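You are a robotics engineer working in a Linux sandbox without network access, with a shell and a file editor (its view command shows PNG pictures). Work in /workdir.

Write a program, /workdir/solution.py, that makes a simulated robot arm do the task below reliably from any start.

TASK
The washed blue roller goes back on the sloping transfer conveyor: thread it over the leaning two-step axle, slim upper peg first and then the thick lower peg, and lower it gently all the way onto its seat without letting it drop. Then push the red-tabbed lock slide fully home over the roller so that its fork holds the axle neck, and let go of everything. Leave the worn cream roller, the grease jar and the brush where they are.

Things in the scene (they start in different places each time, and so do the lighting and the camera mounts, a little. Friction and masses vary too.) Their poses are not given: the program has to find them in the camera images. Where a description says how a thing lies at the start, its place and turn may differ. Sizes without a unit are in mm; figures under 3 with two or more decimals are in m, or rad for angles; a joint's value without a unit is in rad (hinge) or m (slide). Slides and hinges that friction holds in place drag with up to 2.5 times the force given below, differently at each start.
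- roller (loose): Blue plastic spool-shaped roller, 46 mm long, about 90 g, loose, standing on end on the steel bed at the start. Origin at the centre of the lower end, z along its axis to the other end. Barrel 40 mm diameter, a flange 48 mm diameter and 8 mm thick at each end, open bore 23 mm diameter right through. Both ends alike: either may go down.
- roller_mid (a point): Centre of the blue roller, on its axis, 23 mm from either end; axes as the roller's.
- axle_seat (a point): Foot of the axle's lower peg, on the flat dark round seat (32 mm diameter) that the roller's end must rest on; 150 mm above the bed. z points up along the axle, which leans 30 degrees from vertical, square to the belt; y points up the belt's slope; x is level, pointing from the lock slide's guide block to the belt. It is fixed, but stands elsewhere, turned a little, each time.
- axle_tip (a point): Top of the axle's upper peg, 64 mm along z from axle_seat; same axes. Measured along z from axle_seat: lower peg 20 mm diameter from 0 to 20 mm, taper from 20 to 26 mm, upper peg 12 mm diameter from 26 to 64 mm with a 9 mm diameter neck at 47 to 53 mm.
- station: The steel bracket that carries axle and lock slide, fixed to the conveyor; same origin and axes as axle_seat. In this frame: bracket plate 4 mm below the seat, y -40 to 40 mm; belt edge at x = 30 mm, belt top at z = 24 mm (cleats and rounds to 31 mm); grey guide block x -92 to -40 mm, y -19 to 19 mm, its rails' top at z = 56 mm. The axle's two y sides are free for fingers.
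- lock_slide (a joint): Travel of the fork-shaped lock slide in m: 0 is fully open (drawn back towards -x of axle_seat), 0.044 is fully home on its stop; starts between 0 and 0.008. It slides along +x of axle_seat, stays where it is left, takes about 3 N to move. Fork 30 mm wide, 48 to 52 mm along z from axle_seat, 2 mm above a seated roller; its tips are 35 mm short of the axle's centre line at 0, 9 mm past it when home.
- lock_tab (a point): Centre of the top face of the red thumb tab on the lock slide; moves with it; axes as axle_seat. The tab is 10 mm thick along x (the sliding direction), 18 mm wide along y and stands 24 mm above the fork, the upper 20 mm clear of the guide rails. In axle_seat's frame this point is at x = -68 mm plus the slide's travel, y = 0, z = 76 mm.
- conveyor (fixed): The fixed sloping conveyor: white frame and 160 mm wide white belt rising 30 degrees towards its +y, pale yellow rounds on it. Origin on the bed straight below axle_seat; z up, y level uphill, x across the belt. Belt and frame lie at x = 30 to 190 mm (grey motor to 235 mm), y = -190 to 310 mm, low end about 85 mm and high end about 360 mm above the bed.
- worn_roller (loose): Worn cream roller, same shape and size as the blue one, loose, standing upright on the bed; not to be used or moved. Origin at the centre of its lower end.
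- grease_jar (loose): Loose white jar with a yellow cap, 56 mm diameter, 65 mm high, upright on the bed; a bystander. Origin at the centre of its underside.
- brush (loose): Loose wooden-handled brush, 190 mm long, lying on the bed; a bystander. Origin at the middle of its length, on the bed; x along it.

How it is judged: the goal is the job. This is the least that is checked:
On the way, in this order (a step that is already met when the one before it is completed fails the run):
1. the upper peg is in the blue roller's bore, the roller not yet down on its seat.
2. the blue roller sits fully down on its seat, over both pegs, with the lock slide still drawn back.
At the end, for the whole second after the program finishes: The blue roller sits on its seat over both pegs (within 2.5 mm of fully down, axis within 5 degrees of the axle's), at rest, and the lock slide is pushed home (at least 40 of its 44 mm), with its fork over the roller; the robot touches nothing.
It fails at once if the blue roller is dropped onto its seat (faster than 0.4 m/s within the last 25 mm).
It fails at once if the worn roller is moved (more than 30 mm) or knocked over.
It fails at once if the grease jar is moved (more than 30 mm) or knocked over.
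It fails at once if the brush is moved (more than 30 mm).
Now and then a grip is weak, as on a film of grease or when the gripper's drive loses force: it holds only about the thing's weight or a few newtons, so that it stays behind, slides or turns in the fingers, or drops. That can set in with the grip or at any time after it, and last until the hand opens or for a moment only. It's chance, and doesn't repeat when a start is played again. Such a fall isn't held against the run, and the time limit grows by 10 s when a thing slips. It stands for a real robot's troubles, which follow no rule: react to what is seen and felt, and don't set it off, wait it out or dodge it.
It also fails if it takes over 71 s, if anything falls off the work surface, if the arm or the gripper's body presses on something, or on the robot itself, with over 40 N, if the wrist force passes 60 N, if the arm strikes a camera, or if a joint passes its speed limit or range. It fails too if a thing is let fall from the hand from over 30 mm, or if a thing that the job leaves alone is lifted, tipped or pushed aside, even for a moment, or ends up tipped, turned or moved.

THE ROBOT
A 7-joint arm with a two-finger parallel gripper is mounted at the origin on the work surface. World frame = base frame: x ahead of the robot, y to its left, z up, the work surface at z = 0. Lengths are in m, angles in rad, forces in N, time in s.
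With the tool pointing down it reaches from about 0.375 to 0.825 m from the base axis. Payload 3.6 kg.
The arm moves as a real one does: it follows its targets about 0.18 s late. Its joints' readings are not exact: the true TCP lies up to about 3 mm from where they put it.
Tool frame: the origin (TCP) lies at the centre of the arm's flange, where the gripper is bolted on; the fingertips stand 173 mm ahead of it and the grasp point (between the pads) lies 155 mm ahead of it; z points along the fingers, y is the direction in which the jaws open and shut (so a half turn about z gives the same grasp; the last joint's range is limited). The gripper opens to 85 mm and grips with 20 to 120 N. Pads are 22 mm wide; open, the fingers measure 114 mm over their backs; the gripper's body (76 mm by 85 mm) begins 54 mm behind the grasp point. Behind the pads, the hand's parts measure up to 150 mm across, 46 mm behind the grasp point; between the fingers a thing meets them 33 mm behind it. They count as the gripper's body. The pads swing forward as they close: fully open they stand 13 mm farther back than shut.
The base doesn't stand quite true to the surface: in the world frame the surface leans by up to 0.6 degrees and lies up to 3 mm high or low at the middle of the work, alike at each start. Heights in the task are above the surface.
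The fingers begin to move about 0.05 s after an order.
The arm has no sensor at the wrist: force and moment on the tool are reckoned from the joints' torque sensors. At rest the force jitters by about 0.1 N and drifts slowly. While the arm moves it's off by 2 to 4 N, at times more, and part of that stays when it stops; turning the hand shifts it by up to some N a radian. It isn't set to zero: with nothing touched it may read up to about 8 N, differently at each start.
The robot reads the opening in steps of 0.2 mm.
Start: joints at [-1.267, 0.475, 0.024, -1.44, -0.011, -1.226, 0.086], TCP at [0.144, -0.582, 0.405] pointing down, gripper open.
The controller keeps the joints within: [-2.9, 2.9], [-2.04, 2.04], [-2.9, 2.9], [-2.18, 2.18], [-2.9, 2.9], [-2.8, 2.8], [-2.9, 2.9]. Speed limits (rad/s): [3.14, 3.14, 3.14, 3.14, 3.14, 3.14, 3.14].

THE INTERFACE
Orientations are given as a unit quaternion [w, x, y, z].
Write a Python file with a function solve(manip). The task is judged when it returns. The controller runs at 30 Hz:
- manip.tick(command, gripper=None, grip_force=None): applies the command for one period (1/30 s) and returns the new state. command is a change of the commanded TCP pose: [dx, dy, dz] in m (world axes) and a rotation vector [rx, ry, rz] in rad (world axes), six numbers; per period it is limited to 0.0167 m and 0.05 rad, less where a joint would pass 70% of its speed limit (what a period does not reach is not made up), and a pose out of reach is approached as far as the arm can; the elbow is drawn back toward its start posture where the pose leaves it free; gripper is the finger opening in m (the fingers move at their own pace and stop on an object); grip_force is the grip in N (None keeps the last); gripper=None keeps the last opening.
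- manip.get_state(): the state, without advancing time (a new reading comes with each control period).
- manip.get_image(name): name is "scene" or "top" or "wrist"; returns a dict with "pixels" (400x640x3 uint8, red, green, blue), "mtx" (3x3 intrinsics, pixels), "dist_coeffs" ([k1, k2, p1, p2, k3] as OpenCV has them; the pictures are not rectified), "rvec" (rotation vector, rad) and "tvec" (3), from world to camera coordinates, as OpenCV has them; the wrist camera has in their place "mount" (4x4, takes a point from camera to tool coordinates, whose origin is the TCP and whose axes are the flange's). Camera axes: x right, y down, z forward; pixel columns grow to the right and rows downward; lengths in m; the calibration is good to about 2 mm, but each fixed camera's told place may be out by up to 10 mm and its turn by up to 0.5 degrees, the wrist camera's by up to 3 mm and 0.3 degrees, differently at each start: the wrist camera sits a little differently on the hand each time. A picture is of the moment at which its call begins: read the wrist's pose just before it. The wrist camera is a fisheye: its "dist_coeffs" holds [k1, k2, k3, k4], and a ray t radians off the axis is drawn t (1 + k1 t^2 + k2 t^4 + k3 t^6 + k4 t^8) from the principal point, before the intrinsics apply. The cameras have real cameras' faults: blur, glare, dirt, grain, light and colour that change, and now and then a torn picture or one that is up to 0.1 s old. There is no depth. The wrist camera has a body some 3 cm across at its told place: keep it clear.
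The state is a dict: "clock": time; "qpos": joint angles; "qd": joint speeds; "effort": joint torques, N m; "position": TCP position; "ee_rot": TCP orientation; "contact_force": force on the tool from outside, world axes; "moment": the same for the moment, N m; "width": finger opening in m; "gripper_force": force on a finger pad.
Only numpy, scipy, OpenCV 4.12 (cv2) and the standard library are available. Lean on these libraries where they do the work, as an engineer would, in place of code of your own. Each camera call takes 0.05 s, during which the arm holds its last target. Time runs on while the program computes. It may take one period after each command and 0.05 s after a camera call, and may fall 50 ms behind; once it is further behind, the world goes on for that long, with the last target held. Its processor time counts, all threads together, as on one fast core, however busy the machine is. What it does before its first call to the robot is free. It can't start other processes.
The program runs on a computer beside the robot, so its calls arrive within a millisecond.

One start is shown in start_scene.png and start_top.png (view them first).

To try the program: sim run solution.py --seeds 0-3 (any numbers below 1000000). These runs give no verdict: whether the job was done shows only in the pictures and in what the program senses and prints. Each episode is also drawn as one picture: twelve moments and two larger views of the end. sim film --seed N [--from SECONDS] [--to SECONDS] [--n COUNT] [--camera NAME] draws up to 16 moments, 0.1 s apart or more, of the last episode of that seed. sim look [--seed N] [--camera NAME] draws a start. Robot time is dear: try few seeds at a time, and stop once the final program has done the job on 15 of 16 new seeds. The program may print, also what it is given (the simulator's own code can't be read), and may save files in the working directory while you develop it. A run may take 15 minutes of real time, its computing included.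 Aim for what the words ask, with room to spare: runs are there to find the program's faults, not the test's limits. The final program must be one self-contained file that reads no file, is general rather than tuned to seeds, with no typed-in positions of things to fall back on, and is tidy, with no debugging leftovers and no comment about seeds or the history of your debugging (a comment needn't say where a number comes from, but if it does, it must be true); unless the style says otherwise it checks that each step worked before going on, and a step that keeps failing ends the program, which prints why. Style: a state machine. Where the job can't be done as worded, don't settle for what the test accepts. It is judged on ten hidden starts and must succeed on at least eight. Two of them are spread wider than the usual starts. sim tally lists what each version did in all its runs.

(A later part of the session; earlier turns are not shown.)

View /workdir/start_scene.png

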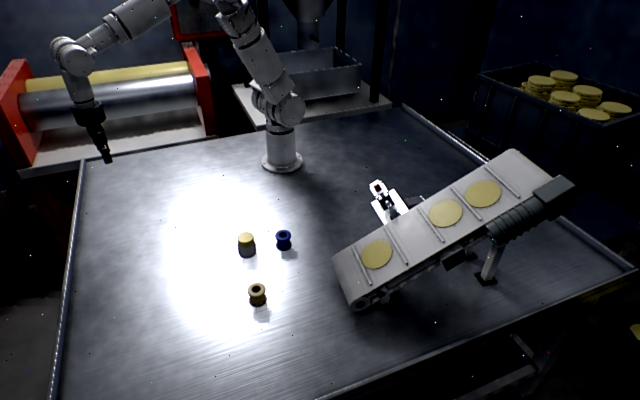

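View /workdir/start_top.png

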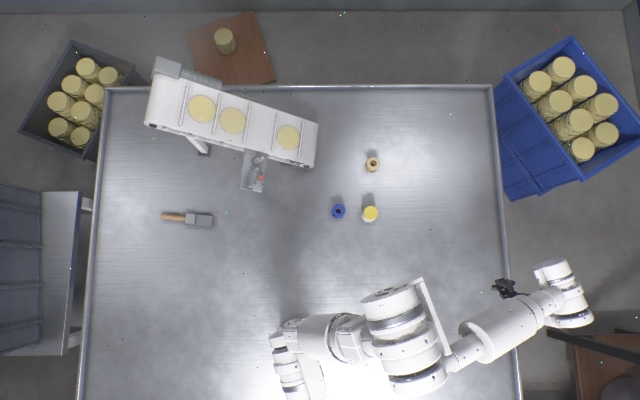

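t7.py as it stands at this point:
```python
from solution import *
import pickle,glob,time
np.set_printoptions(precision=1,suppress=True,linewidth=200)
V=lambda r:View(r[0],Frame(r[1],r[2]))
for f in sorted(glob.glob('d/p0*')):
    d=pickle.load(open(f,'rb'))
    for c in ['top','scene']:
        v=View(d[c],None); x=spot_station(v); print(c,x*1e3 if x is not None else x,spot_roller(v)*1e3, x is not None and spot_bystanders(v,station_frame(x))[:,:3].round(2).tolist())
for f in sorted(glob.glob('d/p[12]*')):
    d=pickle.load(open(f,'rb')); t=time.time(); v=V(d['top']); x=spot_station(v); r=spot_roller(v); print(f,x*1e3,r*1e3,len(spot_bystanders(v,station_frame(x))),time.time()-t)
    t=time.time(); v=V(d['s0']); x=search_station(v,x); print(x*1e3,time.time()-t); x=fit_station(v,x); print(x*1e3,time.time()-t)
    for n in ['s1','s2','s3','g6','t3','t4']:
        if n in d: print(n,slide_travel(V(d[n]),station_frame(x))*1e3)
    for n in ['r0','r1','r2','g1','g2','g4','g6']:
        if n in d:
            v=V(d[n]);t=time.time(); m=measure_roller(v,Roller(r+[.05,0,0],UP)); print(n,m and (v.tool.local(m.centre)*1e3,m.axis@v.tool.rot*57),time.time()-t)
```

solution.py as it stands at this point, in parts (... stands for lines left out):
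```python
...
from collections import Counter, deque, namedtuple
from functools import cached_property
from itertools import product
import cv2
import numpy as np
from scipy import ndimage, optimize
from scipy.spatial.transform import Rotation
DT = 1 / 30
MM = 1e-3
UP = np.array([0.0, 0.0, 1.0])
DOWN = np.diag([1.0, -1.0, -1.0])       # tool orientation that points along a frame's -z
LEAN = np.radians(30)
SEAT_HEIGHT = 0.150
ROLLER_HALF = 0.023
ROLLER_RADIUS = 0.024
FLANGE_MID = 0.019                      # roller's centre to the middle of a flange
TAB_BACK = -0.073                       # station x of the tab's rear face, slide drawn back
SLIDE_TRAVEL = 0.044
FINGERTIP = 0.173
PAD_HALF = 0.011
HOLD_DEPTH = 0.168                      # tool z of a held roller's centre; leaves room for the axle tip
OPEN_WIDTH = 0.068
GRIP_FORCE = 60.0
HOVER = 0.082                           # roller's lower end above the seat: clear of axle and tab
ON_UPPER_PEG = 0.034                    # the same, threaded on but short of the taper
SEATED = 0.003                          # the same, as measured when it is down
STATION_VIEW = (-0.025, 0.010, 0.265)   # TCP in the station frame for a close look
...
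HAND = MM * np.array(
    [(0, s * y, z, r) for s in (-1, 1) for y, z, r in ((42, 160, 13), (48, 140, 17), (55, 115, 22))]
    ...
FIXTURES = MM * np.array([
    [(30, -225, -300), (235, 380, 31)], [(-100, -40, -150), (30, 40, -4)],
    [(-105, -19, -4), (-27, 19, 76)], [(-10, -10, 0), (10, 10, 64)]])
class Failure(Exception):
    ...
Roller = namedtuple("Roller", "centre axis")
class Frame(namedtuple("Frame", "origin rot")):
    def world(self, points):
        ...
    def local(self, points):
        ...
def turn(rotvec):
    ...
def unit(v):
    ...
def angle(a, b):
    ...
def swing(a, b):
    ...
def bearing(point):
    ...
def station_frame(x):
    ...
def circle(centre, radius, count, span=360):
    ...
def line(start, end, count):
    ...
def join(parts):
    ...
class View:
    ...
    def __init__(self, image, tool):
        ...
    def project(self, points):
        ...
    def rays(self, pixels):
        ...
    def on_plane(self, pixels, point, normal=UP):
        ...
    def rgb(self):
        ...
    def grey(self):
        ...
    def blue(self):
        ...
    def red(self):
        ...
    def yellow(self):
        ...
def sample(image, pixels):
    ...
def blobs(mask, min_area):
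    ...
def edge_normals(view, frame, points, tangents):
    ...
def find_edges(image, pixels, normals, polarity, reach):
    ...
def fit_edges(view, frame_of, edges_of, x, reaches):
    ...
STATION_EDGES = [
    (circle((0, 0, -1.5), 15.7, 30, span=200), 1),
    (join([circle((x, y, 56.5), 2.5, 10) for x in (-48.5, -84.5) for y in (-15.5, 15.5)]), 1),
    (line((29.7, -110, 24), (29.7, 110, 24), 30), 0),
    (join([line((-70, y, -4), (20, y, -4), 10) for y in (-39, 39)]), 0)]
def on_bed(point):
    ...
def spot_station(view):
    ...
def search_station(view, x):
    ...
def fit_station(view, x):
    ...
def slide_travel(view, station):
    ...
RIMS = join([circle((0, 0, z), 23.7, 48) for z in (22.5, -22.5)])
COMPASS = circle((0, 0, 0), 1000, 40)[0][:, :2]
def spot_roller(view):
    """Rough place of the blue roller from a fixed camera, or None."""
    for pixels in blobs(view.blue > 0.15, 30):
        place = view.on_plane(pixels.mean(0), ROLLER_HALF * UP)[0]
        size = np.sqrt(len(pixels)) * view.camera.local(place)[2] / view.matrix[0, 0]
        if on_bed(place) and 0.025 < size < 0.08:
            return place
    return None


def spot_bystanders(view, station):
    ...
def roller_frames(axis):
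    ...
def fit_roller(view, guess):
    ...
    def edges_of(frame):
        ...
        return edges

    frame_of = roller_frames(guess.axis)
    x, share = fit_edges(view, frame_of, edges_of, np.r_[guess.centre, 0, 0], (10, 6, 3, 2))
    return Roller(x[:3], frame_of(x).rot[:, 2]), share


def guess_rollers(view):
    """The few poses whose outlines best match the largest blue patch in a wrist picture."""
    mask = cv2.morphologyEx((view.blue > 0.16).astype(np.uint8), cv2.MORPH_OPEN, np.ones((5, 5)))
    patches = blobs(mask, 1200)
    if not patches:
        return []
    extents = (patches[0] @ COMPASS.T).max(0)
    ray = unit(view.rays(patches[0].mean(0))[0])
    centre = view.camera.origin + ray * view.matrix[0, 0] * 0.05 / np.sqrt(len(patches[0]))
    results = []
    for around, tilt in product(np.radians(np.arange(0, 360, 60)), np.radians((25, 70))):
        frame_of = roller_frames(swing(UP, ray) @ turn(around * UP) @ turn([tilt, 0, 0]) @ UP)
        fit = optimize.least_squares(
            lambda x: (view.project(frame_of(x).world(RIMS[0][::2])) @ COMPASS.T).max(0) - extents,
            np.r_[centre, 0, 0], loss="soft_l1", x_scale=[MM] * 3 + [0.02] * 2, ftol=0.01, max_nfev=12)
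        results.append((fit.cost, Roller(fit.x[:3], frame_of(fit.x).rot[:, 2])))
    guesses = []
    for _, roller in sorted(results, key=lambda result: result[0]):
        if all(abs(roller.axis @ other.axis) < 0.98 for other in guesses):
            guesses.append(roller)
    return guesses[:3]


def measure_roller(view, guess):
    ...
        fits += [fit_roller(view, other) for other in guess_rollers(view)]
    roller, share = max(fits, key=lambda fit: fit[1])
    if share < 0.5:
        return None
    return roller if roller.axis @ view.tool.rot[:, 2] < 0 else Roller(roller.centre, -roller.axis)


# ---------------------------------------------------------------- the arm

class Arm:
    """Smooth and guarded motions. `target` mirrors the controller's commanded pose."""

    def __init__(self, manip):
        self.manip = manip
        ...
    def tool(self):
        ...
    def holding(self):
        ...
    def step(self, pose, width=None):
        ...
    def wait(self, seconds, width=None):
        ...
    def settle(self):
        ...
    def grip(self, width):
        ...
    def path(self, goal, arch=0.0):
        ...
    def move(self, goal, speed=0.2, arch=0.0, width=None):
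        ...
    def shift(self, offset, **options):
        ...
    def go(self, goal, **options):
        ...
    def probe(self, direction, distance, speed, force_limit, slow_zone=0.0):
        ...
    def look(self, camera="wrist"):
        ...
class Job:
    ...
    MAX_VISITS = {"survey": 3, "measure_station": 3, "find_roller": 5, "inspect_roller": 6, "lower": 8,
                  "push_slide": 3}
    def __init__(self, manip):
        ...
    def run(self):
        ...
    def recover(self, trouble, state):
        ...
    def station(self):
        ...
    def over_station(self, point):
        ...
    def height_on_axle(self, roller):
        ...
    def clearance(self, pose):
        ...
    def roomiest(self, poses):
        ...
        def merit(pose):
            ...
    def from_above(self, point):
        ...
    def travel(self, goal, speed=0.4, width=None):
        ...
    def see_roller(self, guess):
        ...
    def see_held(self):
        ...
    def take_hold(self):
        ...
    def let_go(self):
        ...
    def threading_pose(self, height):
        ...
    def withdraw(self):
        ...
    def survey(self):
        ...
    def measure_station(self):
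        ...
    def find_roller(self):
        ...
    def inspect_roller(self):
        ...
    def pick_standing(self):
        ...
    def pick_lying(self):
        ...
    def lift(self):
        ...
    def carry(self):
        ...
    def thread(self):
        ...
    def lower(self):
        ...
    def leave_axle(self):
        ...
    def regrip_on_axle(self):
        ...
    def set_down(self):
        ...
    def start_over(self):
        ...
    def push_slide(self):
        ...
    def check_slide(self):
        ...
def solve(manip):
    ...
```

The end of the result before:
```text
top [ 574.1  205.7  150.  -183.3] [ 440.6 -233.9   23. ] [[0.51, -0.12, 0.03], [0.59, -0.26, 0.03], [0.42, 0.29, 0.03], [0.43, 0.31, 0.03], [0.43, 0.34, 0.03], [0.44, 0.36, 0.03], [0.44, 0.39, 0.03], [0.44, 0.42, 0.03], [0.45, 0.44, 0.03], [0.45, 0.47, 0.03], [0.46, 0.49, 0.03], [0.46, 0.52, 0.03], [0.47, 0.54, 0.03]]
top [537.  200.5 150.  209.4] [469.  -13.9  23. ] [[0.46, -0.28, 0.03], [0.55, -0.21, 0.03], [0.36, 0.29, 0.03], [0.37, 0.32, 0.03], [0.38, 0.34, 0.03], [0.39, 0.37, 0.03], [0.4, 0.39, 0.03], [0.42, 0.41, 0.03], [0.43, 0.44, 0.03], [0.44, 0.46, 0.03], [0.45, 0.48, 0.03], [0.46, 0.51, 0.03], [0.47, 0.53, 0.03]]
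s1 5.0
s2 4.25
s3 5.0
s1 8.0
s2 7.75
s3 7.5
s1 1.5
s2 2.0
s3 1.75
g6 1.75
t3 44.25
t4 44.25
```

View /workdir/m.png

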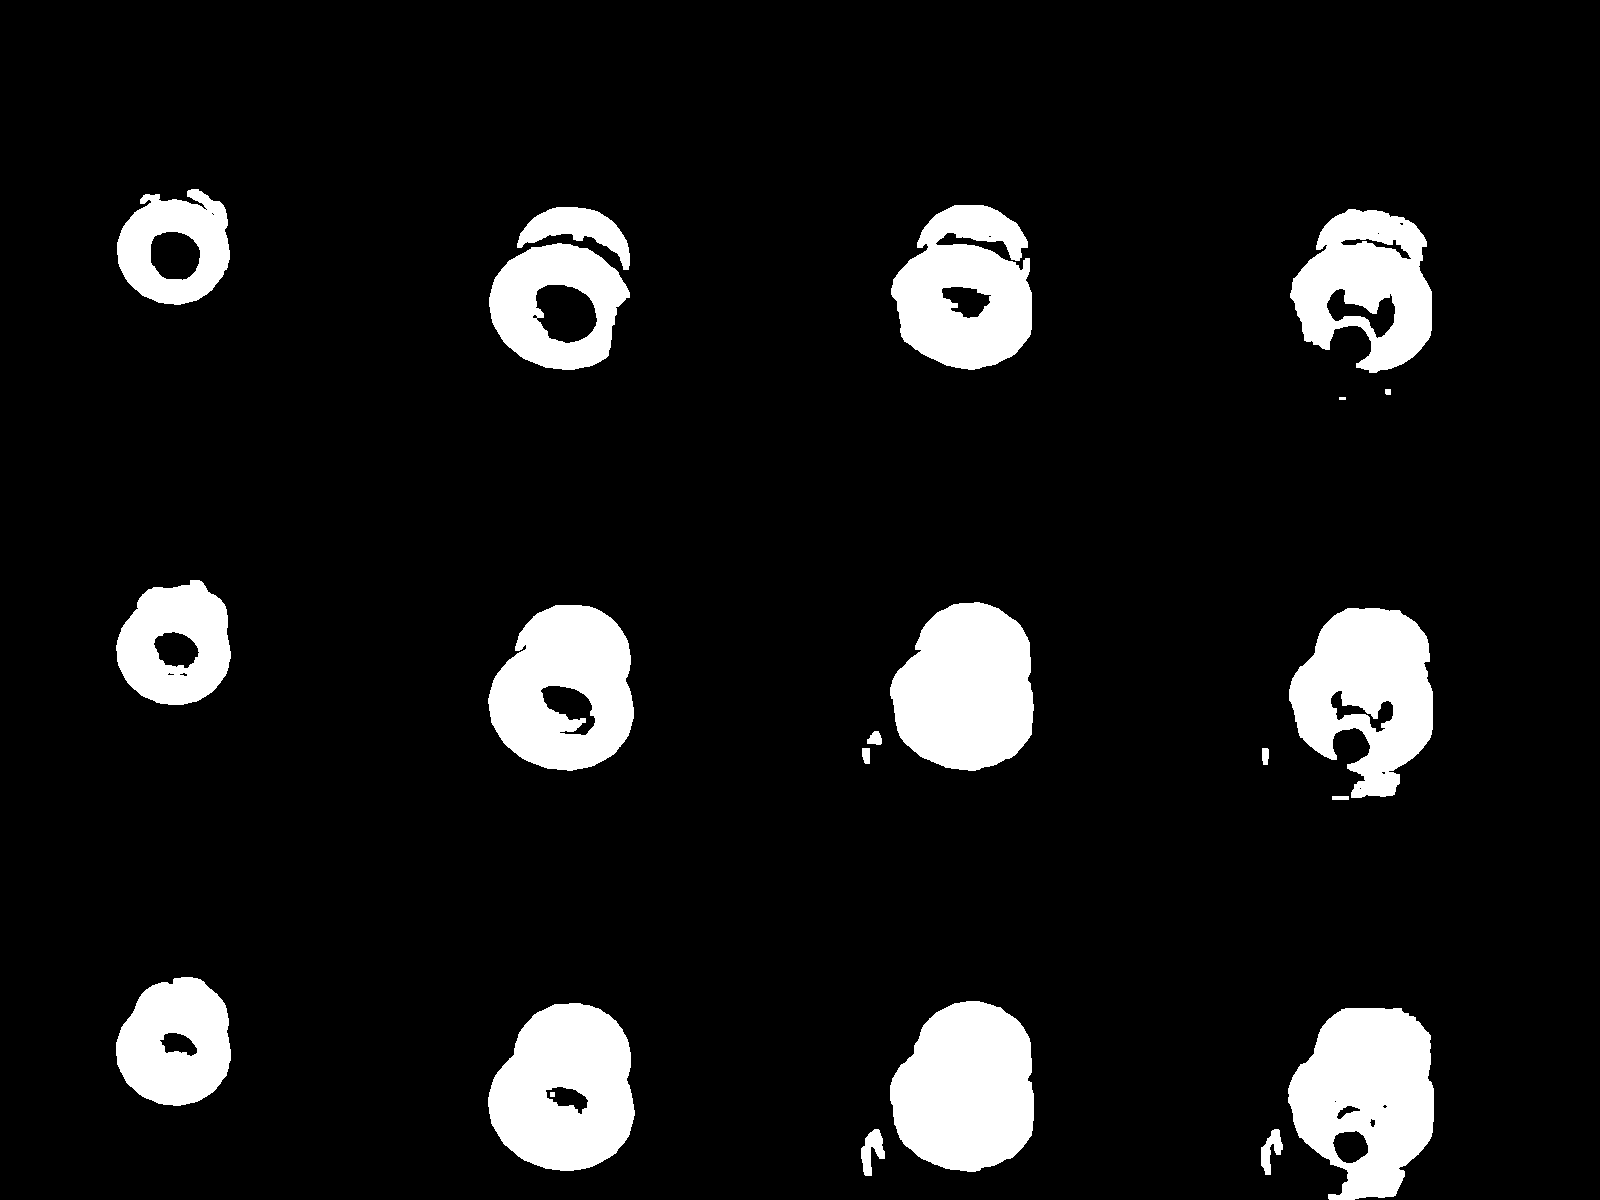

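```bash
cd /workdir; python3 - <<'E'
s=open('solution.py').read()
a=s.index('def guess_rollers'); b=s.index('# ---------------------------------------------------------------- the arm')
s=s[:a]+'''def roller_guesses(view, expected):
    """Starting poses for the fit: the expected one, then those that match the largest blue patch."""
    yield expected
    mask = cv2.morphologyEx((view.blue > 0.09).astype(np.uint8), cv2.MORPH_OPEN, np.ones((7, 7)))
    patches = blobs(mask, 1200)
    if not patches:
        return
    patch = max(patches, key=lambda pixels: (sample(view.blue, pixels) ** 2).sum())
    extents = (patch @ COMPASS.T).max(0)
    ray = unit(view.rays(patch.mean(0))[0])
    centre = view.camera.origin + ray * view.matrix[0, 0] * 0.05 / np.sqrt(len(patch))

    def match_outline(axis):
        frame_of = roller_frames(axis)
        fit = optimize.least_squares(
            lambda x: (view.project(frame_of(x).world(RIMS[0][::2])) @ COMPASS.T).max(0) - extents,
            np.r_[centre, 0, 0], loss="soft_l1", x_scale=[MM] * 3 + [0.02] * 2, ftol=0.01, max_nfev=12)
        return fit.cost, Roller(fit.x[:3], frame_of(fit.x).rot[:, 2])

    yield match_outline(expected.axis)[1]
    matches = [match_outline(swing(UP, ray) @ turn(around * UP) @ turn([tilt, 0, 0]) @ UP)
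               for around, tilt in product(np.radians(np.arange(0, 360, 60)), np.radians((25, 70)))]
    tried = []
    for _, roller in sorted(matches, key=lambda match: match[0]):
        if len(tried) < 3 and all(abs(roller.axis @ axis) < 0.98 for axis in tried):
            tried.append(roller.axis)
            yield roller


def measure_roller(view, expected):
    """The roller in a wrist picture, its axis pointing to the hand's side; None if nothing matches."""
    best, best_share = None, 0.5
    for guess in roller_guesses(view, expected):
        roller, share = fit_roller(view, guess)
        if share > best_share:
            best, best_share = roller, share
        if share > 0.72:
            break
    if best is not None and best.axis @ view.tool.rot[:, 2] > 0:
        return Roller(best.centre, -best.axis)
    return best


'''+s[b:]
s=s.replace("blobs(view.blue > 0.15, 30)","blobs(view.blue > 0.12, 30)")
open('solution.py','w').write(s)
E
python3 t7.py | grep -E '^(r|g)'; cat solution.py harness.py > dev.py; sim run dev.py --seeds 1,3,5
```

```text
r0 (array([-10.3,  -1. , 382.4]), array([ -0.3,   0.6, -57. ])) 0.06590104103088379
r1 (array([ -9.6,   0.7, 248.7]), array([  0.6,   0.8, -57. ])) 0.12757396697998047
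r0 (array([  8.5,  -7. , 387.9]), array([ -0.8,   0.1, -57. ])) 0.09836006164550781
r1 (array([ 10.5,  -3.4, 251.3]), array([  0.2,   0.3, -57. ])) 0.10503745079040527
g6 1.75
r0 (array([ -4.8,  -4.8, 254.7]), array([ -0. ,   0.9, -57. ])) 0.19997644424438477
r1 (array([  2.5,   0.6, 209.2]), array([  0.4,   0.4, -57. ])) 0.2068488597869873
r2 (array([  2. ,   0.9, 165.6]), array([  0.5,   0.2, -57. ])) 0.19061589241027832
g1 (array([  2.4,   0.9, 165.6]), array([  0.2,   0.4, -57. ])) 0.16368699073791504
g2 (array([  2. ,   0.5, 165.9]), array([  0.7,   1.3, -57. ])) 0.1272885799407959
g4 (array([ -5.8,  -0.2, 162.5]), array([  2.3, -56.8,  -3.5])) 0.5320589542388916
g6 (array([ 21. ,   2.4, 244.2]), array([  0.4,   0.7, -57. ])) 0.11800742149353027
seed 1: ran (34.63 s, 0.3 s of it while the program computed)
  peaks (forces smoothed over 0.04 s; joint_speed as a share of its limit): {'wrist_N': 16.98, 'joint_speed': 0.26}
  printed:
      0.0 s  survey
      0.0 s  measure_station
      6.0 s  inspect_roller
                tool [  4.5   9.9 277.5] 0.6 st [-115.6 -232.7  -18.5] w 68.0 0 [0.92, 0.88, 0.88, 0.88, 0.29, 1.0, 1.0]
      8.4 s  pick_standing
                tool [  0.1   0.7 216.4] 0.9 st [-115.3 -232.3  -16.6] w 68.0 0 [1.0, 1.0]
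     12.4 s  lift
                tool [  0.2  -2.1 167.8] 0.8 st [-114.5 -230.4  -16.7] w 45.9 59 [0.91, 0.88]
                tool [ -0.   -2.2 168.3] 1.2 st [-114.  -224.8   -7.6] w 45.7 61 [0.87, 0.85]
     14.3 s  carry
                tool [  0.1  -2.  168.3] 0.2 st [  0.8   0.7 105. ] w 45.7 61 [0.9, 0.89]
     16.8 s  thread
     19.5 s  lower
                tool [  0.4  -1.9 168. ] 0.2 st [ 0.2 -0.6 57.4] w 45.7 61 [0.87, 0.79]
     22.9 s  lower
                tool [ -0.3  -2.2 168.9] 0.6 st [-0.7  0.1 21. ] w 45.7 62 [0.65, 0.5, 0.27, 0.48, 0.32, 0.63, 0.52, 0.27, 0.5, 0.3]
     23.0 s  leave_axle
                tool [ 13.8  11.  253.8] 0.6 st [-0.7 -1.  21.4] w 68.0 0 [0.78, 0.77]
     25.7 s  push_slide
     33.2 s  check_slide
    Done: the roller is on its seat and the slide is home (43.8 mm).
    key 1708 station [544.7 187.8 154.4] 12.1 stand [472.3 -24.9  23.8] by 13 q max [1.3 0.6 0.5 2.  0.5 1.3 0.4] q6 -0.59
seed 3: ran (37.48 s, 0.28 s of it while the program computed)
  peaks (forces smoothed over 0.04 s; joint_speed as a share of its limit): {'wrist_N': 17.26, 'joint_speed': 0.29}
  printed:
      0.0 s  survey
      0.0 s  measure_station
      5.6 s  inspect_roller
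                tool [ -8.9  -9.5 276.5] 0.9 st [-104.2 -391.4   74. ] w 68.0 0 [0.94, 0.9, 0.9, 0.89, 0.26, 0.96, 0.96]
      8.3 s  pick_standing
                tool [  0.1  -0.6 218.1] 1.3 st [-103.5 -391.    75.2] w 68.0 0 [0.94, 0.95]
     13.5 s  lift
                tool [  0.4  -0.2 167.3] 1.2 st [-103.2 -390.9   76. ] w 45.7 61 [0.94, 0.94]
                tool [  0.3  -0.3 167.4] 1.3 st [-103.5 -384.9   85.9] w 45.7 61 [0.95, 0.94]
     15.5 s  carry
                tool [  0.8  -0.1 167.1] 0.8 st [  0.9   0.7 106.6] w 45.7 61 [0.82, 0.8]
     18.0 s  thread
     21.3 s  lower
                tool [  0.1  -0.3 167.7] 1.3 st [-1.2  0.1 55.8] w 45.7 61 [0.85, 0.87]
     24.6 s  lower
                tool [ -1.3  -0.3 168. ] 4.0 st [-0.6 -0.4 20.8] w 45.7 62 [0.7, 0.71, 0.68, 0.32, 0.34, 0.7, 0.71, 0.71, 0.33, 0.29]
     24.8 s  leave_axle
                tool [ 11.8  10.6 256.3] 1.0 st [-2.1 -1.  19.9] w 68.0 0 [0.88, 0.9]
     28.1 s  push_slide
     36.0 s  check_slide
    Done: the roller is on its seat and the slide is home (44.0 mm).
    key 25951 station [563.6 163.3 154.1] 2.7 stand [ 478.1 -217.5   23.8] by 13 q max [1.3 0.6 0.5 1.8 0.6 1.3 0.7] q6 -0.67
seed 5: ran (32.79 s, 0.34 s of it while the program computed)
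  peaks (forces smoothed over 0.04 s; joint_speed as a share of its limit): {'wrist_N': 18.23, 'joint_speed': 0.23}
  printed:
      0.0 s  survey
      0.0 s  measure_station
      5.4 s  inspect_roller
                tool [  0.5  -3.4 280.4] 0.7 st [ -77.9 -270.     3.6] w 68.0 0 [0.96, 0.96, 0.95, 0.94, 0.98, 0.98]
      7.2 s  pick_standing
                tool [  0.4   0.8 215.9] 0.8 st [ -77.8 -269.6    5.8] w 68.0 0 [0.93, 0.91]
     10.6 s  lift
                tool [  0.    0.4 168. ] 0.6 st [ -77.9 -269.9    6.1] w 45.6 60 [0.73, 0.74]
                tool [  0.1   0.4 168.1] 0.8 st [ -78.1 -264.3   15.7] w 45.6 61 [0.76, 0.78]
     12.6 s  carry
                tool [  0.5   0.6 167.7] 0.3 st [  0.5   0.2 105.1] w 45.6 61 [0.8, 0.79]
     14.8 s  thread
     17.5 s  lower
                tool [  0.6   0.8 167.6] 0.5 st [ 0.1 -0.4 57.3] w 45.6 61 [0.72, 0.75]
     20.9 s  lower
                tool [ -1.9   0.3 170.6] 4.5 st [-2.8 -0.6 18.2] w 45.6 62 [0.59, 0.52, 0.55, 0.3, 0.5, 0.57, 0.59, 0.51, 0.29, 0.41, 0.6, 0.48, 0.55, 0.3, 0.43]
     21.1 s  leave_axle
                tool [ 14.6  10.4 252.5] 0.5 st [-0.3 -0.8 22.7] w 68.0 0 [0.73, 0.76]
     23.9 s  push_slide
     31.3 s  check_slide
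    Done: the roller is on its seat and the slide is home (44.0 mm).
    key 17216 station [615.2  59.2 151.7] -4.9 stand [ 517.5 -169.6   21.8] by 14 q max [1.3 0.6 0.5 1.8 0.5 1.3 0.3] q6 -0.69
seed 1 drawn, picture: /workdir/pics/film_9_1.png
seed 3 drawn, picture: /workdir/pics/film_9_3.png
seed 5 drawn, picture: /workdir/pics/film_9_5.png
3 run
```

View /workdir/pics/film_9_5.png

```bash
cd /workdir; cat > t9.py <<'E'
from solution import *
import pickle,sys
np.set_printoptions(precision=1,suppress=True,linewidth=200)
d=pickle.load(open(f'd/r_{sys.argv[1]}.pkl','rb')); S=station_frame(d['x']); t0,t1,k=float(sys.argv[2]),float(sys.argv[3]),int(sys.argv[4])
for l in d['log'][::k]:
    if t0<=l[0]<=t1: print(l[0].round(2),S.local(l[1:4])*1e3,(l[1:4]*1e3).round(),l[4:7]@S.rot,round(l[7]*1e3,1),l[8].round(1))
ims=[];last=-1
for n,st,im in d['ims']:
    if t0<=st['clock']<=t1 and st['clock']>last+.5:
        a=np.ascontiguousarray(im['pixels'][...,::-1]); cv2.putText(a,'%.1f'%st['clock'],(5,20),0,.7,(0,255,0),2); ims.append(a); last=st['clock']
while len(ims)%3 or not ims: ims.append(np.zeros((400,640,3),np.uint8))
cv2.imwrite('m.png',np.vstack([np.hstack(ims[i:i+3]) for i in range(0,len(ims),3)]))
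E
python3 t9.py 17216 7 32 5
```

View /workdir/m.png

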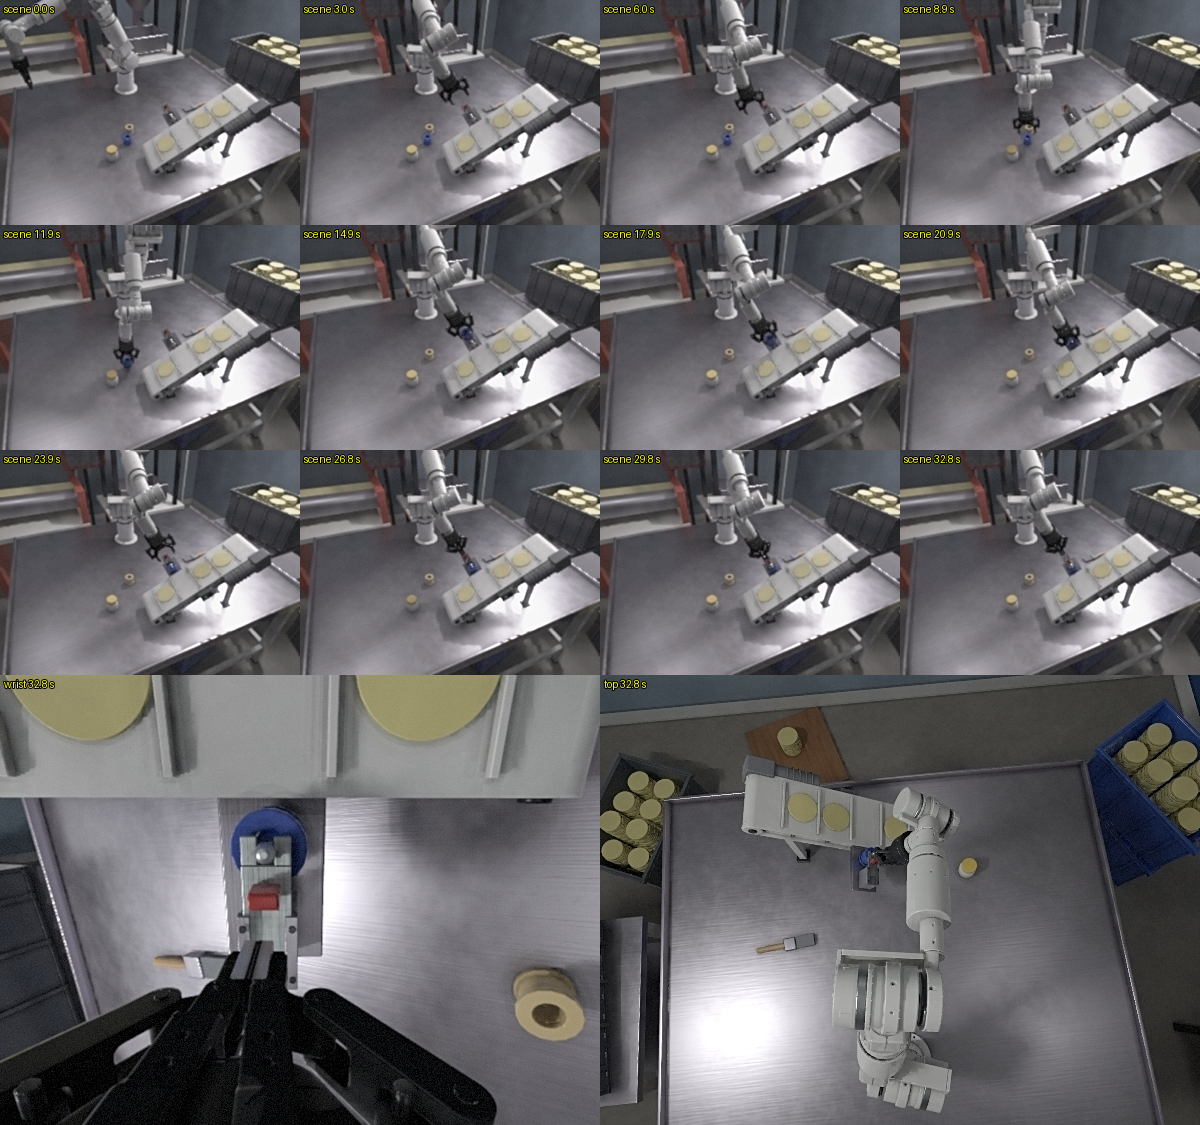

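```text
7.02 [ -79.  -132.   247.9] [ 516. -171.  300.] [-0.3 -3.3  0.5] 68.0 0.0
7.19 [ -79.1 -132.3  247.9] [ 516. -172.  300.] [-0.2 -3.8  1. ] 68.0 0.0
7.46 [ -79.2 -132.5  247.8] [ 516. -172.  300.] [-1.1 -4.1  0.9] 68.0 0.0
7.62 [ -78.8 -134.1  244.6] [ 516. -172.  296.] [-0.7 -3.5  1.1] 68.0 0.0
7.79 [ -78.6 -139.8  233.5] [ 517. -171.  284.] [-2.3 -1.9  1.5] 68.0 0.0
7.96 [ -78.3 -148.4  216.8] [ 517. -170.  265.] [-0.3 -2.5  0. ] 68.0 0.0
8.12 [ -78.  -156.1  201.8] [ 517. -169.  248.] [-2.9 -1.8  0.1] 68.0 0.0
8.29 [ -77.9 -160.   194.4] [ 517. -169.  240.] [-0.3 -3.5  0.4] 68.0 0.0
8.46 [ -77.9 -160.8  192.8] [ 517. -169.  238.] [ 0.7 -2.5  0.7] 68.0 0.0
8.62 [ -77.9 -161.   192.5] [ 517. -169.  238.] [ 1.  -2.3  1.3] 68.0 0.0
8.89 [ -78.1 -161.1  192.2] [ 517. -169.  238.] [ 0.7 -2.6  2.2] 68.0 0.0
9.06 [ -78.  -161.4  191.7] [ 517. -169.  237.] [-0.2 -1.5  1.7] 68.0 0.0
9.22 [ -77.6 -164.1  187.4] [ 518. -169.  232.] [ 0.2 -1.7  1.5] 68.0 0.0
9.39 [ -77.7 -170.3  177. ] [ 518. -169.  220.] [-1.2 -2.3  1.4] 68.0 0.0
9.56 [ -77.7 -177.7  164.4] [ 518. -169.  205.] [-1.1 -2.8  1.4] 68.0 0.0
9.72 [ -77.8 -183.2  155.3] [ 517. -170.  195.] [ 0.1 -1.9  0.6] 68.0 0.0
9.89 [ -77.7 -185.3  152.1] [ 517. -170.  191.] [-1.2 -2.1  1.2] 68.0 0.0
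10.06 [ -77.7 -185.6  151.5] [ 518. -170.  190.] [ 0.7 -3.3  0.9] 68.0 0.0
10.22 [ -77.8 -185.6  151.3] [ 517. -170.  190.] [ 1.  -3.1  0.4] 68.0 0.0
10.39 [ -77.9 -185.7  151.1] [ 517. -170.  190.] [ 1.3 -3.2  0.8] 52.5 0.0
10.56 [ -77.8 -185.5  151.3] [ 517. -170.  190.] [0.7 2.1 7.5] 45.6 60.0
10.82 [ -77.9 -185.5  151.4] [ 517. -170.  190.] [1.6 1.6 7.1] 45.6 60.0
10.99 [ -78.1 -185.4  151.3] [ 517. -169.  190.] [1.9 1.  6. ] 45.6 60.1
11.16 [ -79.6 -183.9  153.2] [ 516. -169.  192.] [ 0.5 -4.2 -0.3] 45.6 61.3
11.32 [ -78.3 -181.1  158.7] [ 517. -169.  199.] [ 1.5 -4.1 -0.9] 45.6 61.3
11.49 [ -78.  -180.1  160.7] [ 517. -170.  201.] [-0.7 -3.3 -1.1] 45.6 61.3
11.76 [ -77.8 -179.7  161.5] [ 517. -170.  202.] [-1.6 -3.  -0.8] 45.6 61.3
11.92 [ -77.8 -178.2  164.1] [ 517. -170.  205.] [ 0.1 -3.6 -2. ] 45.6 61.3
12.09 [ -77.8 -171.9  175.1] [ 517. -170.  217.] [-0.1 -3.6 -0.3] 45.6 61.3
12.26 [ -77.6 -160.9  193.8] [ 518. -170.  239.] [-0.8 -4.3  1.4] 45.6 61.3
12.42 [ -77.5 -150.3  212.5] [ 518. -170.  261.] [ 0.7 -4.2  0.1] 45.6 61.3
12.59 [ -77.6 -144.1  223.1] [ 518. -170.  273.] [-1.  -3.1  2.9] 45.6 61.3
12.76 [ -77.6 -142.   226.7] [ 518. -170.  277.] [-2.6 -3.9  0. ] 45.6 61.3
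12.92 [ -72.8 -129.4  234.7] [ 523. -163.  290.] [ 0.1 -4.4 -0.9] 45.6 61.3
13.09 [-58.3 -98.  252.7] [ 539. -146.  321.] [-2.3 -4.9  1. ] 45.6 61.3
13.26 [-36.5 -57.4 269.5] [ 563. -121.  356.] [-2.1 -5.6  0.2] 45.6 61.3
13.42 [-17.4 -21.7 277.7] [584. -96. 381.] [-0.5 -5.7  1.9] 45.6 61.3
13.59 [ -5.5  -1.1 275.2] [598. -78. 389.] [ 1.2 -4.7  1.9] 45.6 61.4
13.76 [ -1.5   1.2 274. ] [602. -76. 390.] [ 0.5 -5.9 -0.2] 45.6 61.4
13.92 [ -0.7  -3.3 275.7] [602. -81. 389.] [-0.7 -4.5  1.7] 45.6 61.4
14.09 [ -0.3  -2.2 274.7] [603. -79. 388.] [-0.5 -5.9  1.4] 45.6 61.4
14.26 [ -0.1  -0.5 273.6] [603. -78. 388.] [ 0.2 -5.3  0.1] 45.6 61.4
14.42 [  0.    0.4 273.1] [604. -76. 388.] [-0.6 -6.  -0. ] 45.6 61.4
14.59 [  0.1   1.  272.8] [604. -76. 388.] [-1.4 -5.5 -0.7] 45.6 61.4
14.86 [  0.    0.6 272.9] [604. -76. 388.] [-1.6 -5.2  1. ] 45.6 61.4
15.02 [  0.    0.5 272.8] [604. -76. 388.] [-2.  -5.   1.9] 45.6 61.4
15.19 [  0.8   0.7 271.5] [604. -75. 387.] [-2.7 -4.8  1.2] 45.6 61.4
15.36 [  0.1   0.5 268.3] [604. -74. 384.] [-0.1 -5.8 -0.3] 45.6 61.4
15.52 [ -0.3   0.3 267.4] [604. -74. 383.] [-0.5 -5.6  0.3] 45.6 61.4
15.69 [ -0.4   0.2 266.4] [603. -73. 382.] [-0.3 -6.   1.1] 45.6 61.4
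15.86 [ -0.5   0.2 263.6] [603. -72. 380.] [-1.1 -3.5  0.1] 45.6 61.4
16.02 [ -0.5   0.2 259.2] [604. -70. 376.] [-1.3 -5.9  1.1] 45.6 61.4
16.19 [ -0.5   0.2 254.3] [604. -67. 372.] [ 0.3 -6.2  0.8] 45.6 61.4
16.36 [ -0.5   0.2 249.3] [604. -65. 368.] [ 0.4 -6.8  0.7] 45.6 61.4
16.52 [ -0.5   0.2 244.3] [604. -62. 363.] [ 0.8 -6.2  2.8] 45.6 61.4
16.69 [ -0.5   0.2 239.3] [604. -60. 359.] [-0.7 -4.2  0.8] 45.6 61.4
16.86 [ -0.5   0.2 234.3] [605. -57. 355.] [-2.2 -4.2  3.8] 45.6 61.4
17.02 [ -0.5   0.2 229.3] [605. -55. 350.] [-1.5 -6.7  2. ] 45.6 61.4
17.19 [ -0.6   0.4 225.7] [605. -53. 347.] [-0.3 -4.2  1. ] 45.6 61.4
17.36 [ -0.5   0.6 224.9] [605. -52. 347.] [-0.4 -4.  -0. ] 45.6 61.4
17.62 [ -0.5   0.3 224.9] [605. -52. 347.] [-0.6 -5.1 -0.6] 45.6 61.4
17.79 [ -0.6   0.2 225. ] [605. -53. 347.] [-0.7 -5.1 -0.6] 45.6 61.4
17.96 [ -0.6   0.1 225. ] [605. -53. 347.] [-0.5 -5.2 -1.2] 45.6 61.4
18.12 [ -0.7   0.1 225.1] [605. -53. 347.] [ 0.1 -6.3 -0.9] 45.6 61.4
18.29 [ -0.5   0.3 224.4] [605. -52. 346.] [ 0.1 -5.   0.4] 45.6 61.4
18.46 [ -0.6   0.  221. ] [605. -51. 343.] [ 0.2 -4.5  0. ] 45.6 61.4
18.62 [ -0.6   0.3 217.2] [605. -49. 340.] [-1.3 -5.   1.5] 45.6 61.4
18.79 [ -0.6   0.5 213.7] [605. -47. 337.] [ 0.  -6.6  1.6] 45.6 61.4
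18.96 [ -0.6   0.5 210.3] [606. -45. 334.] [-0.4 -4.3  2.3] 45.6 61.4
19.12 [ -0.6   0.5 206.9] [606. -43. 331.] [-0.9 -5.6  1.3] 45.6 61.4
19.29 [ -0.6   0.5 203.6] [606. -42. 328.] [-0.6 -5.1  1.1] 45.6 61.4
19.46 [ -0.6   0.5 200.3] [606. -40. 325.] [ 1.  -6.5  2.1] 45.6 61.4
19.62 [ -0.6   0.5 197. ] [606. -38. 322.] [ 1.8 -4.7  1.9] 45.6 61.4
19.79 [ -0.6   0.5 194.4] [606. -37. 320.] [ 1.5 -4.   2.6] 45.6 61.4
19.96 [ -0.6   0.5 192.8] [606. -36. 319.] [-0.2 -5.8  2.2] 45.6 61.4
20.12 [ -0.6   0.5 191.4] [606. -36. 318.] [-0.7 -4.9  1.1] 45.6 61.4
20.29 [ -0.6   0.5 190.1] [606. -35. 316.] [-1.1 -5.2  1.7] 45.6 61.4
20.46 [ -0.6   0.4 189. ] [607. -34. 316.] [-1.3 -5.1  3.9] 45.6 61.5
20.62 [ -0.8  -0.4 188.9] [606. -35. 315.] [-0.1 -4.7  9.8] 45.6 61.9
20.79 [ -0.8  -0.3 188.9] [606. -35. 315.] [-1.6 -3.3 13.3] 45.6 62.2
21.38 [ -0.4  -0.4 187.7] [607. -35. 314.] [ 1.3 -4.3  1.5] 51.4 0.0
21.54 [ -0.5   0.5 186.4] [607. -33. 313.] [ 1.  -4.4  1.5] 68.0 0.0
21.71 [ -0.5   0.6 186.3] [607. -33. 313.] [ 0.9 -4.5  2. ] 68.0 0.0
21.88 [ -0.6   0.7 186.3] [607. -33. 313.] [ 1.1 -4.4  1.8] 68.0 0.0
22.04 [ -1.8   1.1 187.1] [606. -33. 314.] [ 1.1 -6.3  1.4] 68.0 0.0
22.21 [ -0.8   4.8 201.2] [606. -37. 328.] [-0.4 -4.1 -0.2] 68.0 0.0
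22.38 [ -0.7  -0.3 225.1] [605. -53. 346.] [ 0.8 -4.9  2. ] 68.0 0.0
22.54 [ -0.7  -3.5 243.4] [604. -65. 361.] [-1.1 -4.4  1.1] 68.0 0.0
22.71 [ -0.8  -1.8 249.5] [604. -67. 367.] [ 0.3 -4.8  0.3] 68.0 0.0
22.88 [ -1.4  -0.5 251.3] [603. -66. 369.] [ 0.1 -5.4  0.1] 68.0 0.0
23.04 [ -4.    2.9 256.6] [600. -66. 375.] [ 0.9 -6.4 -0.2] 68.0 0.0
23.21 [ -8.3   7.3 265.9] [596. -66. 386.] [ 1.  -4.3  2.1] 68.0 0.0
23.38 [-12.6   9.7 272.8] [592. -67. 393.] [-1.1 -4.4  3.8] 68.0 0.0
23.54 [-14.4   9.9 274.8] [590. -68. 395.] [-0.5 -5.6  1.5] 68.0 0.0
23.71 [-14.8   9.7 275. ] [589. -68. 395.] [-1.  -5.7  1.9] 68.0 0.0
23.98 [-15.    9.5 275.2] [589. -68. 395.] [-0.6 -6.6  2. ] 66.6 0.0
24.14 [-16.2   9.4 275. ] [588. -68. 394.] [-1.  -6.4  2.7] 42.4 0.0
24.31 [-25.    8.6 273.7] [579. -68. 393.] [-0.2 -5.   1. ] 17.3 0.0
24.48 [-44.2   6.3 271.7] [560. -67. 390.] [ 0.5 -5.4  2. ] 0.0 0.0
24.64 [-67.7   3.6 269.2] [536. -66. 387.] [ 0.3 -4.9  1.7] 0.0 0.0
24.81 [-85.1   1.5 267.3] [519. -65. 384.] [ 1.  -5.4  2.8] 0.0 0.0
24.98 [-91.6  -0.1 266.7] [513. -66. 383.] [-0.2 -5.5  1.4] 0.0 0.0
25.14 [-93.   -0.7 265. ] [511. -65. 381.] [ 0.9 -5.6  3.4] 0.0 0.0
25.31 [-93.5   0.8 258.5] [511. -61. 376.] [-1.4 -4.9  1.8] 0.0 0.0
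25.48 [-93.4   0.6 246.9] [512. -55. 366.] [-1.3 -3.5  1.4] 0.0 0.0
25.64 [-93.2   0.7 238.7] [512. -51. 359.] [-0.4 -4.4  3.3] 0.0 0.0
25.81 [-93.1   1.5 235.8] [513. -49. 357.] [-1.5 -5.5  2.6] 0.0 0.0
25.98 [-93.1   1.6 235.3] [513. -49. 356.] [-0.5 -4.9  2.3] 0.0 0.0
26.14 [-93.2   0.7 235.5] [512. -50. 356.] [ 0.1 -5.   2.5] 0.0 0.0
26.31 [-93.3   0.1 235.6] [512. -50. 356.] [-0.4 -5.3  1.6] 0.0 0.0
26.48 [-93.4  -0.2 235.6] [512. -50. 356.] [ 0.4 -4.5  1.5] 0.0 0.0
26.64 [-93.6  -0.3 235.4] [512. -50. 355.] [ 0.2 -4.2  1.2] 0.0 0.0
26.81 [-92.1  -0.2 235.5] [513. -50. 355.] [-2.  -3.3  1.6] 0.0 0.0
26.98 [-88.4   0.1 235.7] [517. -50. 356.] [-0.3 -4.7  1.4] 0.0 0.0
27.14 [-84.3   0.2 235.8] [521. -51. 356.] [ 1.1 -5.   1.4] 0.0 0.0
27.31 [-80.9   0.1 235.8] [524. -51. 356.] [-4.4 -4.6  3.7] 0.0 1.5
27.48 [-76.4   0.3 235.9] [529. -51. 356.] [-4.3 -4.3  3.3] 0.0 1.5
27.64 [-72.    0.3 235.9] [533. -52. 356.] [-4.4 -4.5  4.2] 0.0 1.5
27.81 [-67.7   0.3 235.9] [538. -52. 356.] [-3.7 -4.8  3.3] 0.0 1.5
27.98 [-63.5   0.3 235.9] [542. -53. 356.] [-3.3 -3.5  4. ] 0.0 1.5
28.14 [-59.3   0.3 236. ] [546. -53. 356.] [-4.6 -4.9  2.9] -0.0 1.5
28.31 [-55.1   0.3 235.9] [550. -53. 356.] [-3.1 -4.2  2.9] -0.0 1.5
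28.48 [-51.    0.2 235.9] [554. -54. 356.] [-4.4 -3.3  5. ] -0.0 1.5
28.64 [-46.8   0.2 235.9] [559. -54. 356.] [-5.  -2.4  4.7] -0.0 1.5
28.81 [-42.9   0.2 236. ] [562. -54. 356.] [-3.7 -5.   4.9] -0.0 1.5
28.98 [-41.5   0.1 235.9] [564. -55. 356.] [-12.6  -3.5   9.4] -0.0 5.8
29.14 [-41.   -0.  235.9] [564. -55. 356.] [-16.1  -2.7  10.5] -0.0 7.6
29.31 [-41.1  -0.1 235.9] [564. -55. 356.] [-15.   -1.8  11.5] -0.0 7.0
29.48 [-41.9  -0.5 234.8] [563. -55. 355.] [-3.2 -4.8  3.9] -0.0 1.1
29.64 [-43.4  -0.5 234.8] [562. -54. 355.] [-1.8 -5.6  2.3] 0.0 0.0
29.81 [-45.1  -0.1 237.7] [560. -55. 357.] [-1.7 -5.   2.3] 0.0 0.0
29.98 [-46.5   0.4 245.4] [558. -59. 364.] [ 1.2 -5.2  2.9] 0.0 0.0
30.14 [-46.1   0.6 258.8] [558. -65. 376.] [ 0.4 -6.2  2.1] 0.0 0.0
30.31 [-46.1  -0.5 270.3] [558. -72. 385.] [ 0.  -3.2 -0.3] 0.0 0.0
30.48 [-46.3  -2.8 276.4] [557. -77. 390.] [ 1.4 -3.2  1.5] 0.0 0.0
30.64 [-46.3  -2.9 277.3] [557. -77. 390.] [-0.  -4.4  2.2] 0.0 0.0
30.81 [-46.1  -1.1 276.5] [557. -75. 391.] [-0.7 -4.8  1.7] 0.0 0.0
30.98 [-46.   -0.3 276.2] [558. -75. 391.] [ 0.3 -5.7 -0.5] 0.0 0.0
31.14 [-46.   0. 276.] [558. -74. 391.] [-0.1 -4.9  0.2] 0.0 0.0
31.31 [-45.9   0.3 276. ] [558. -74. 391.] [-0.4 -4.9  1.4] 0.0 0.0
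```

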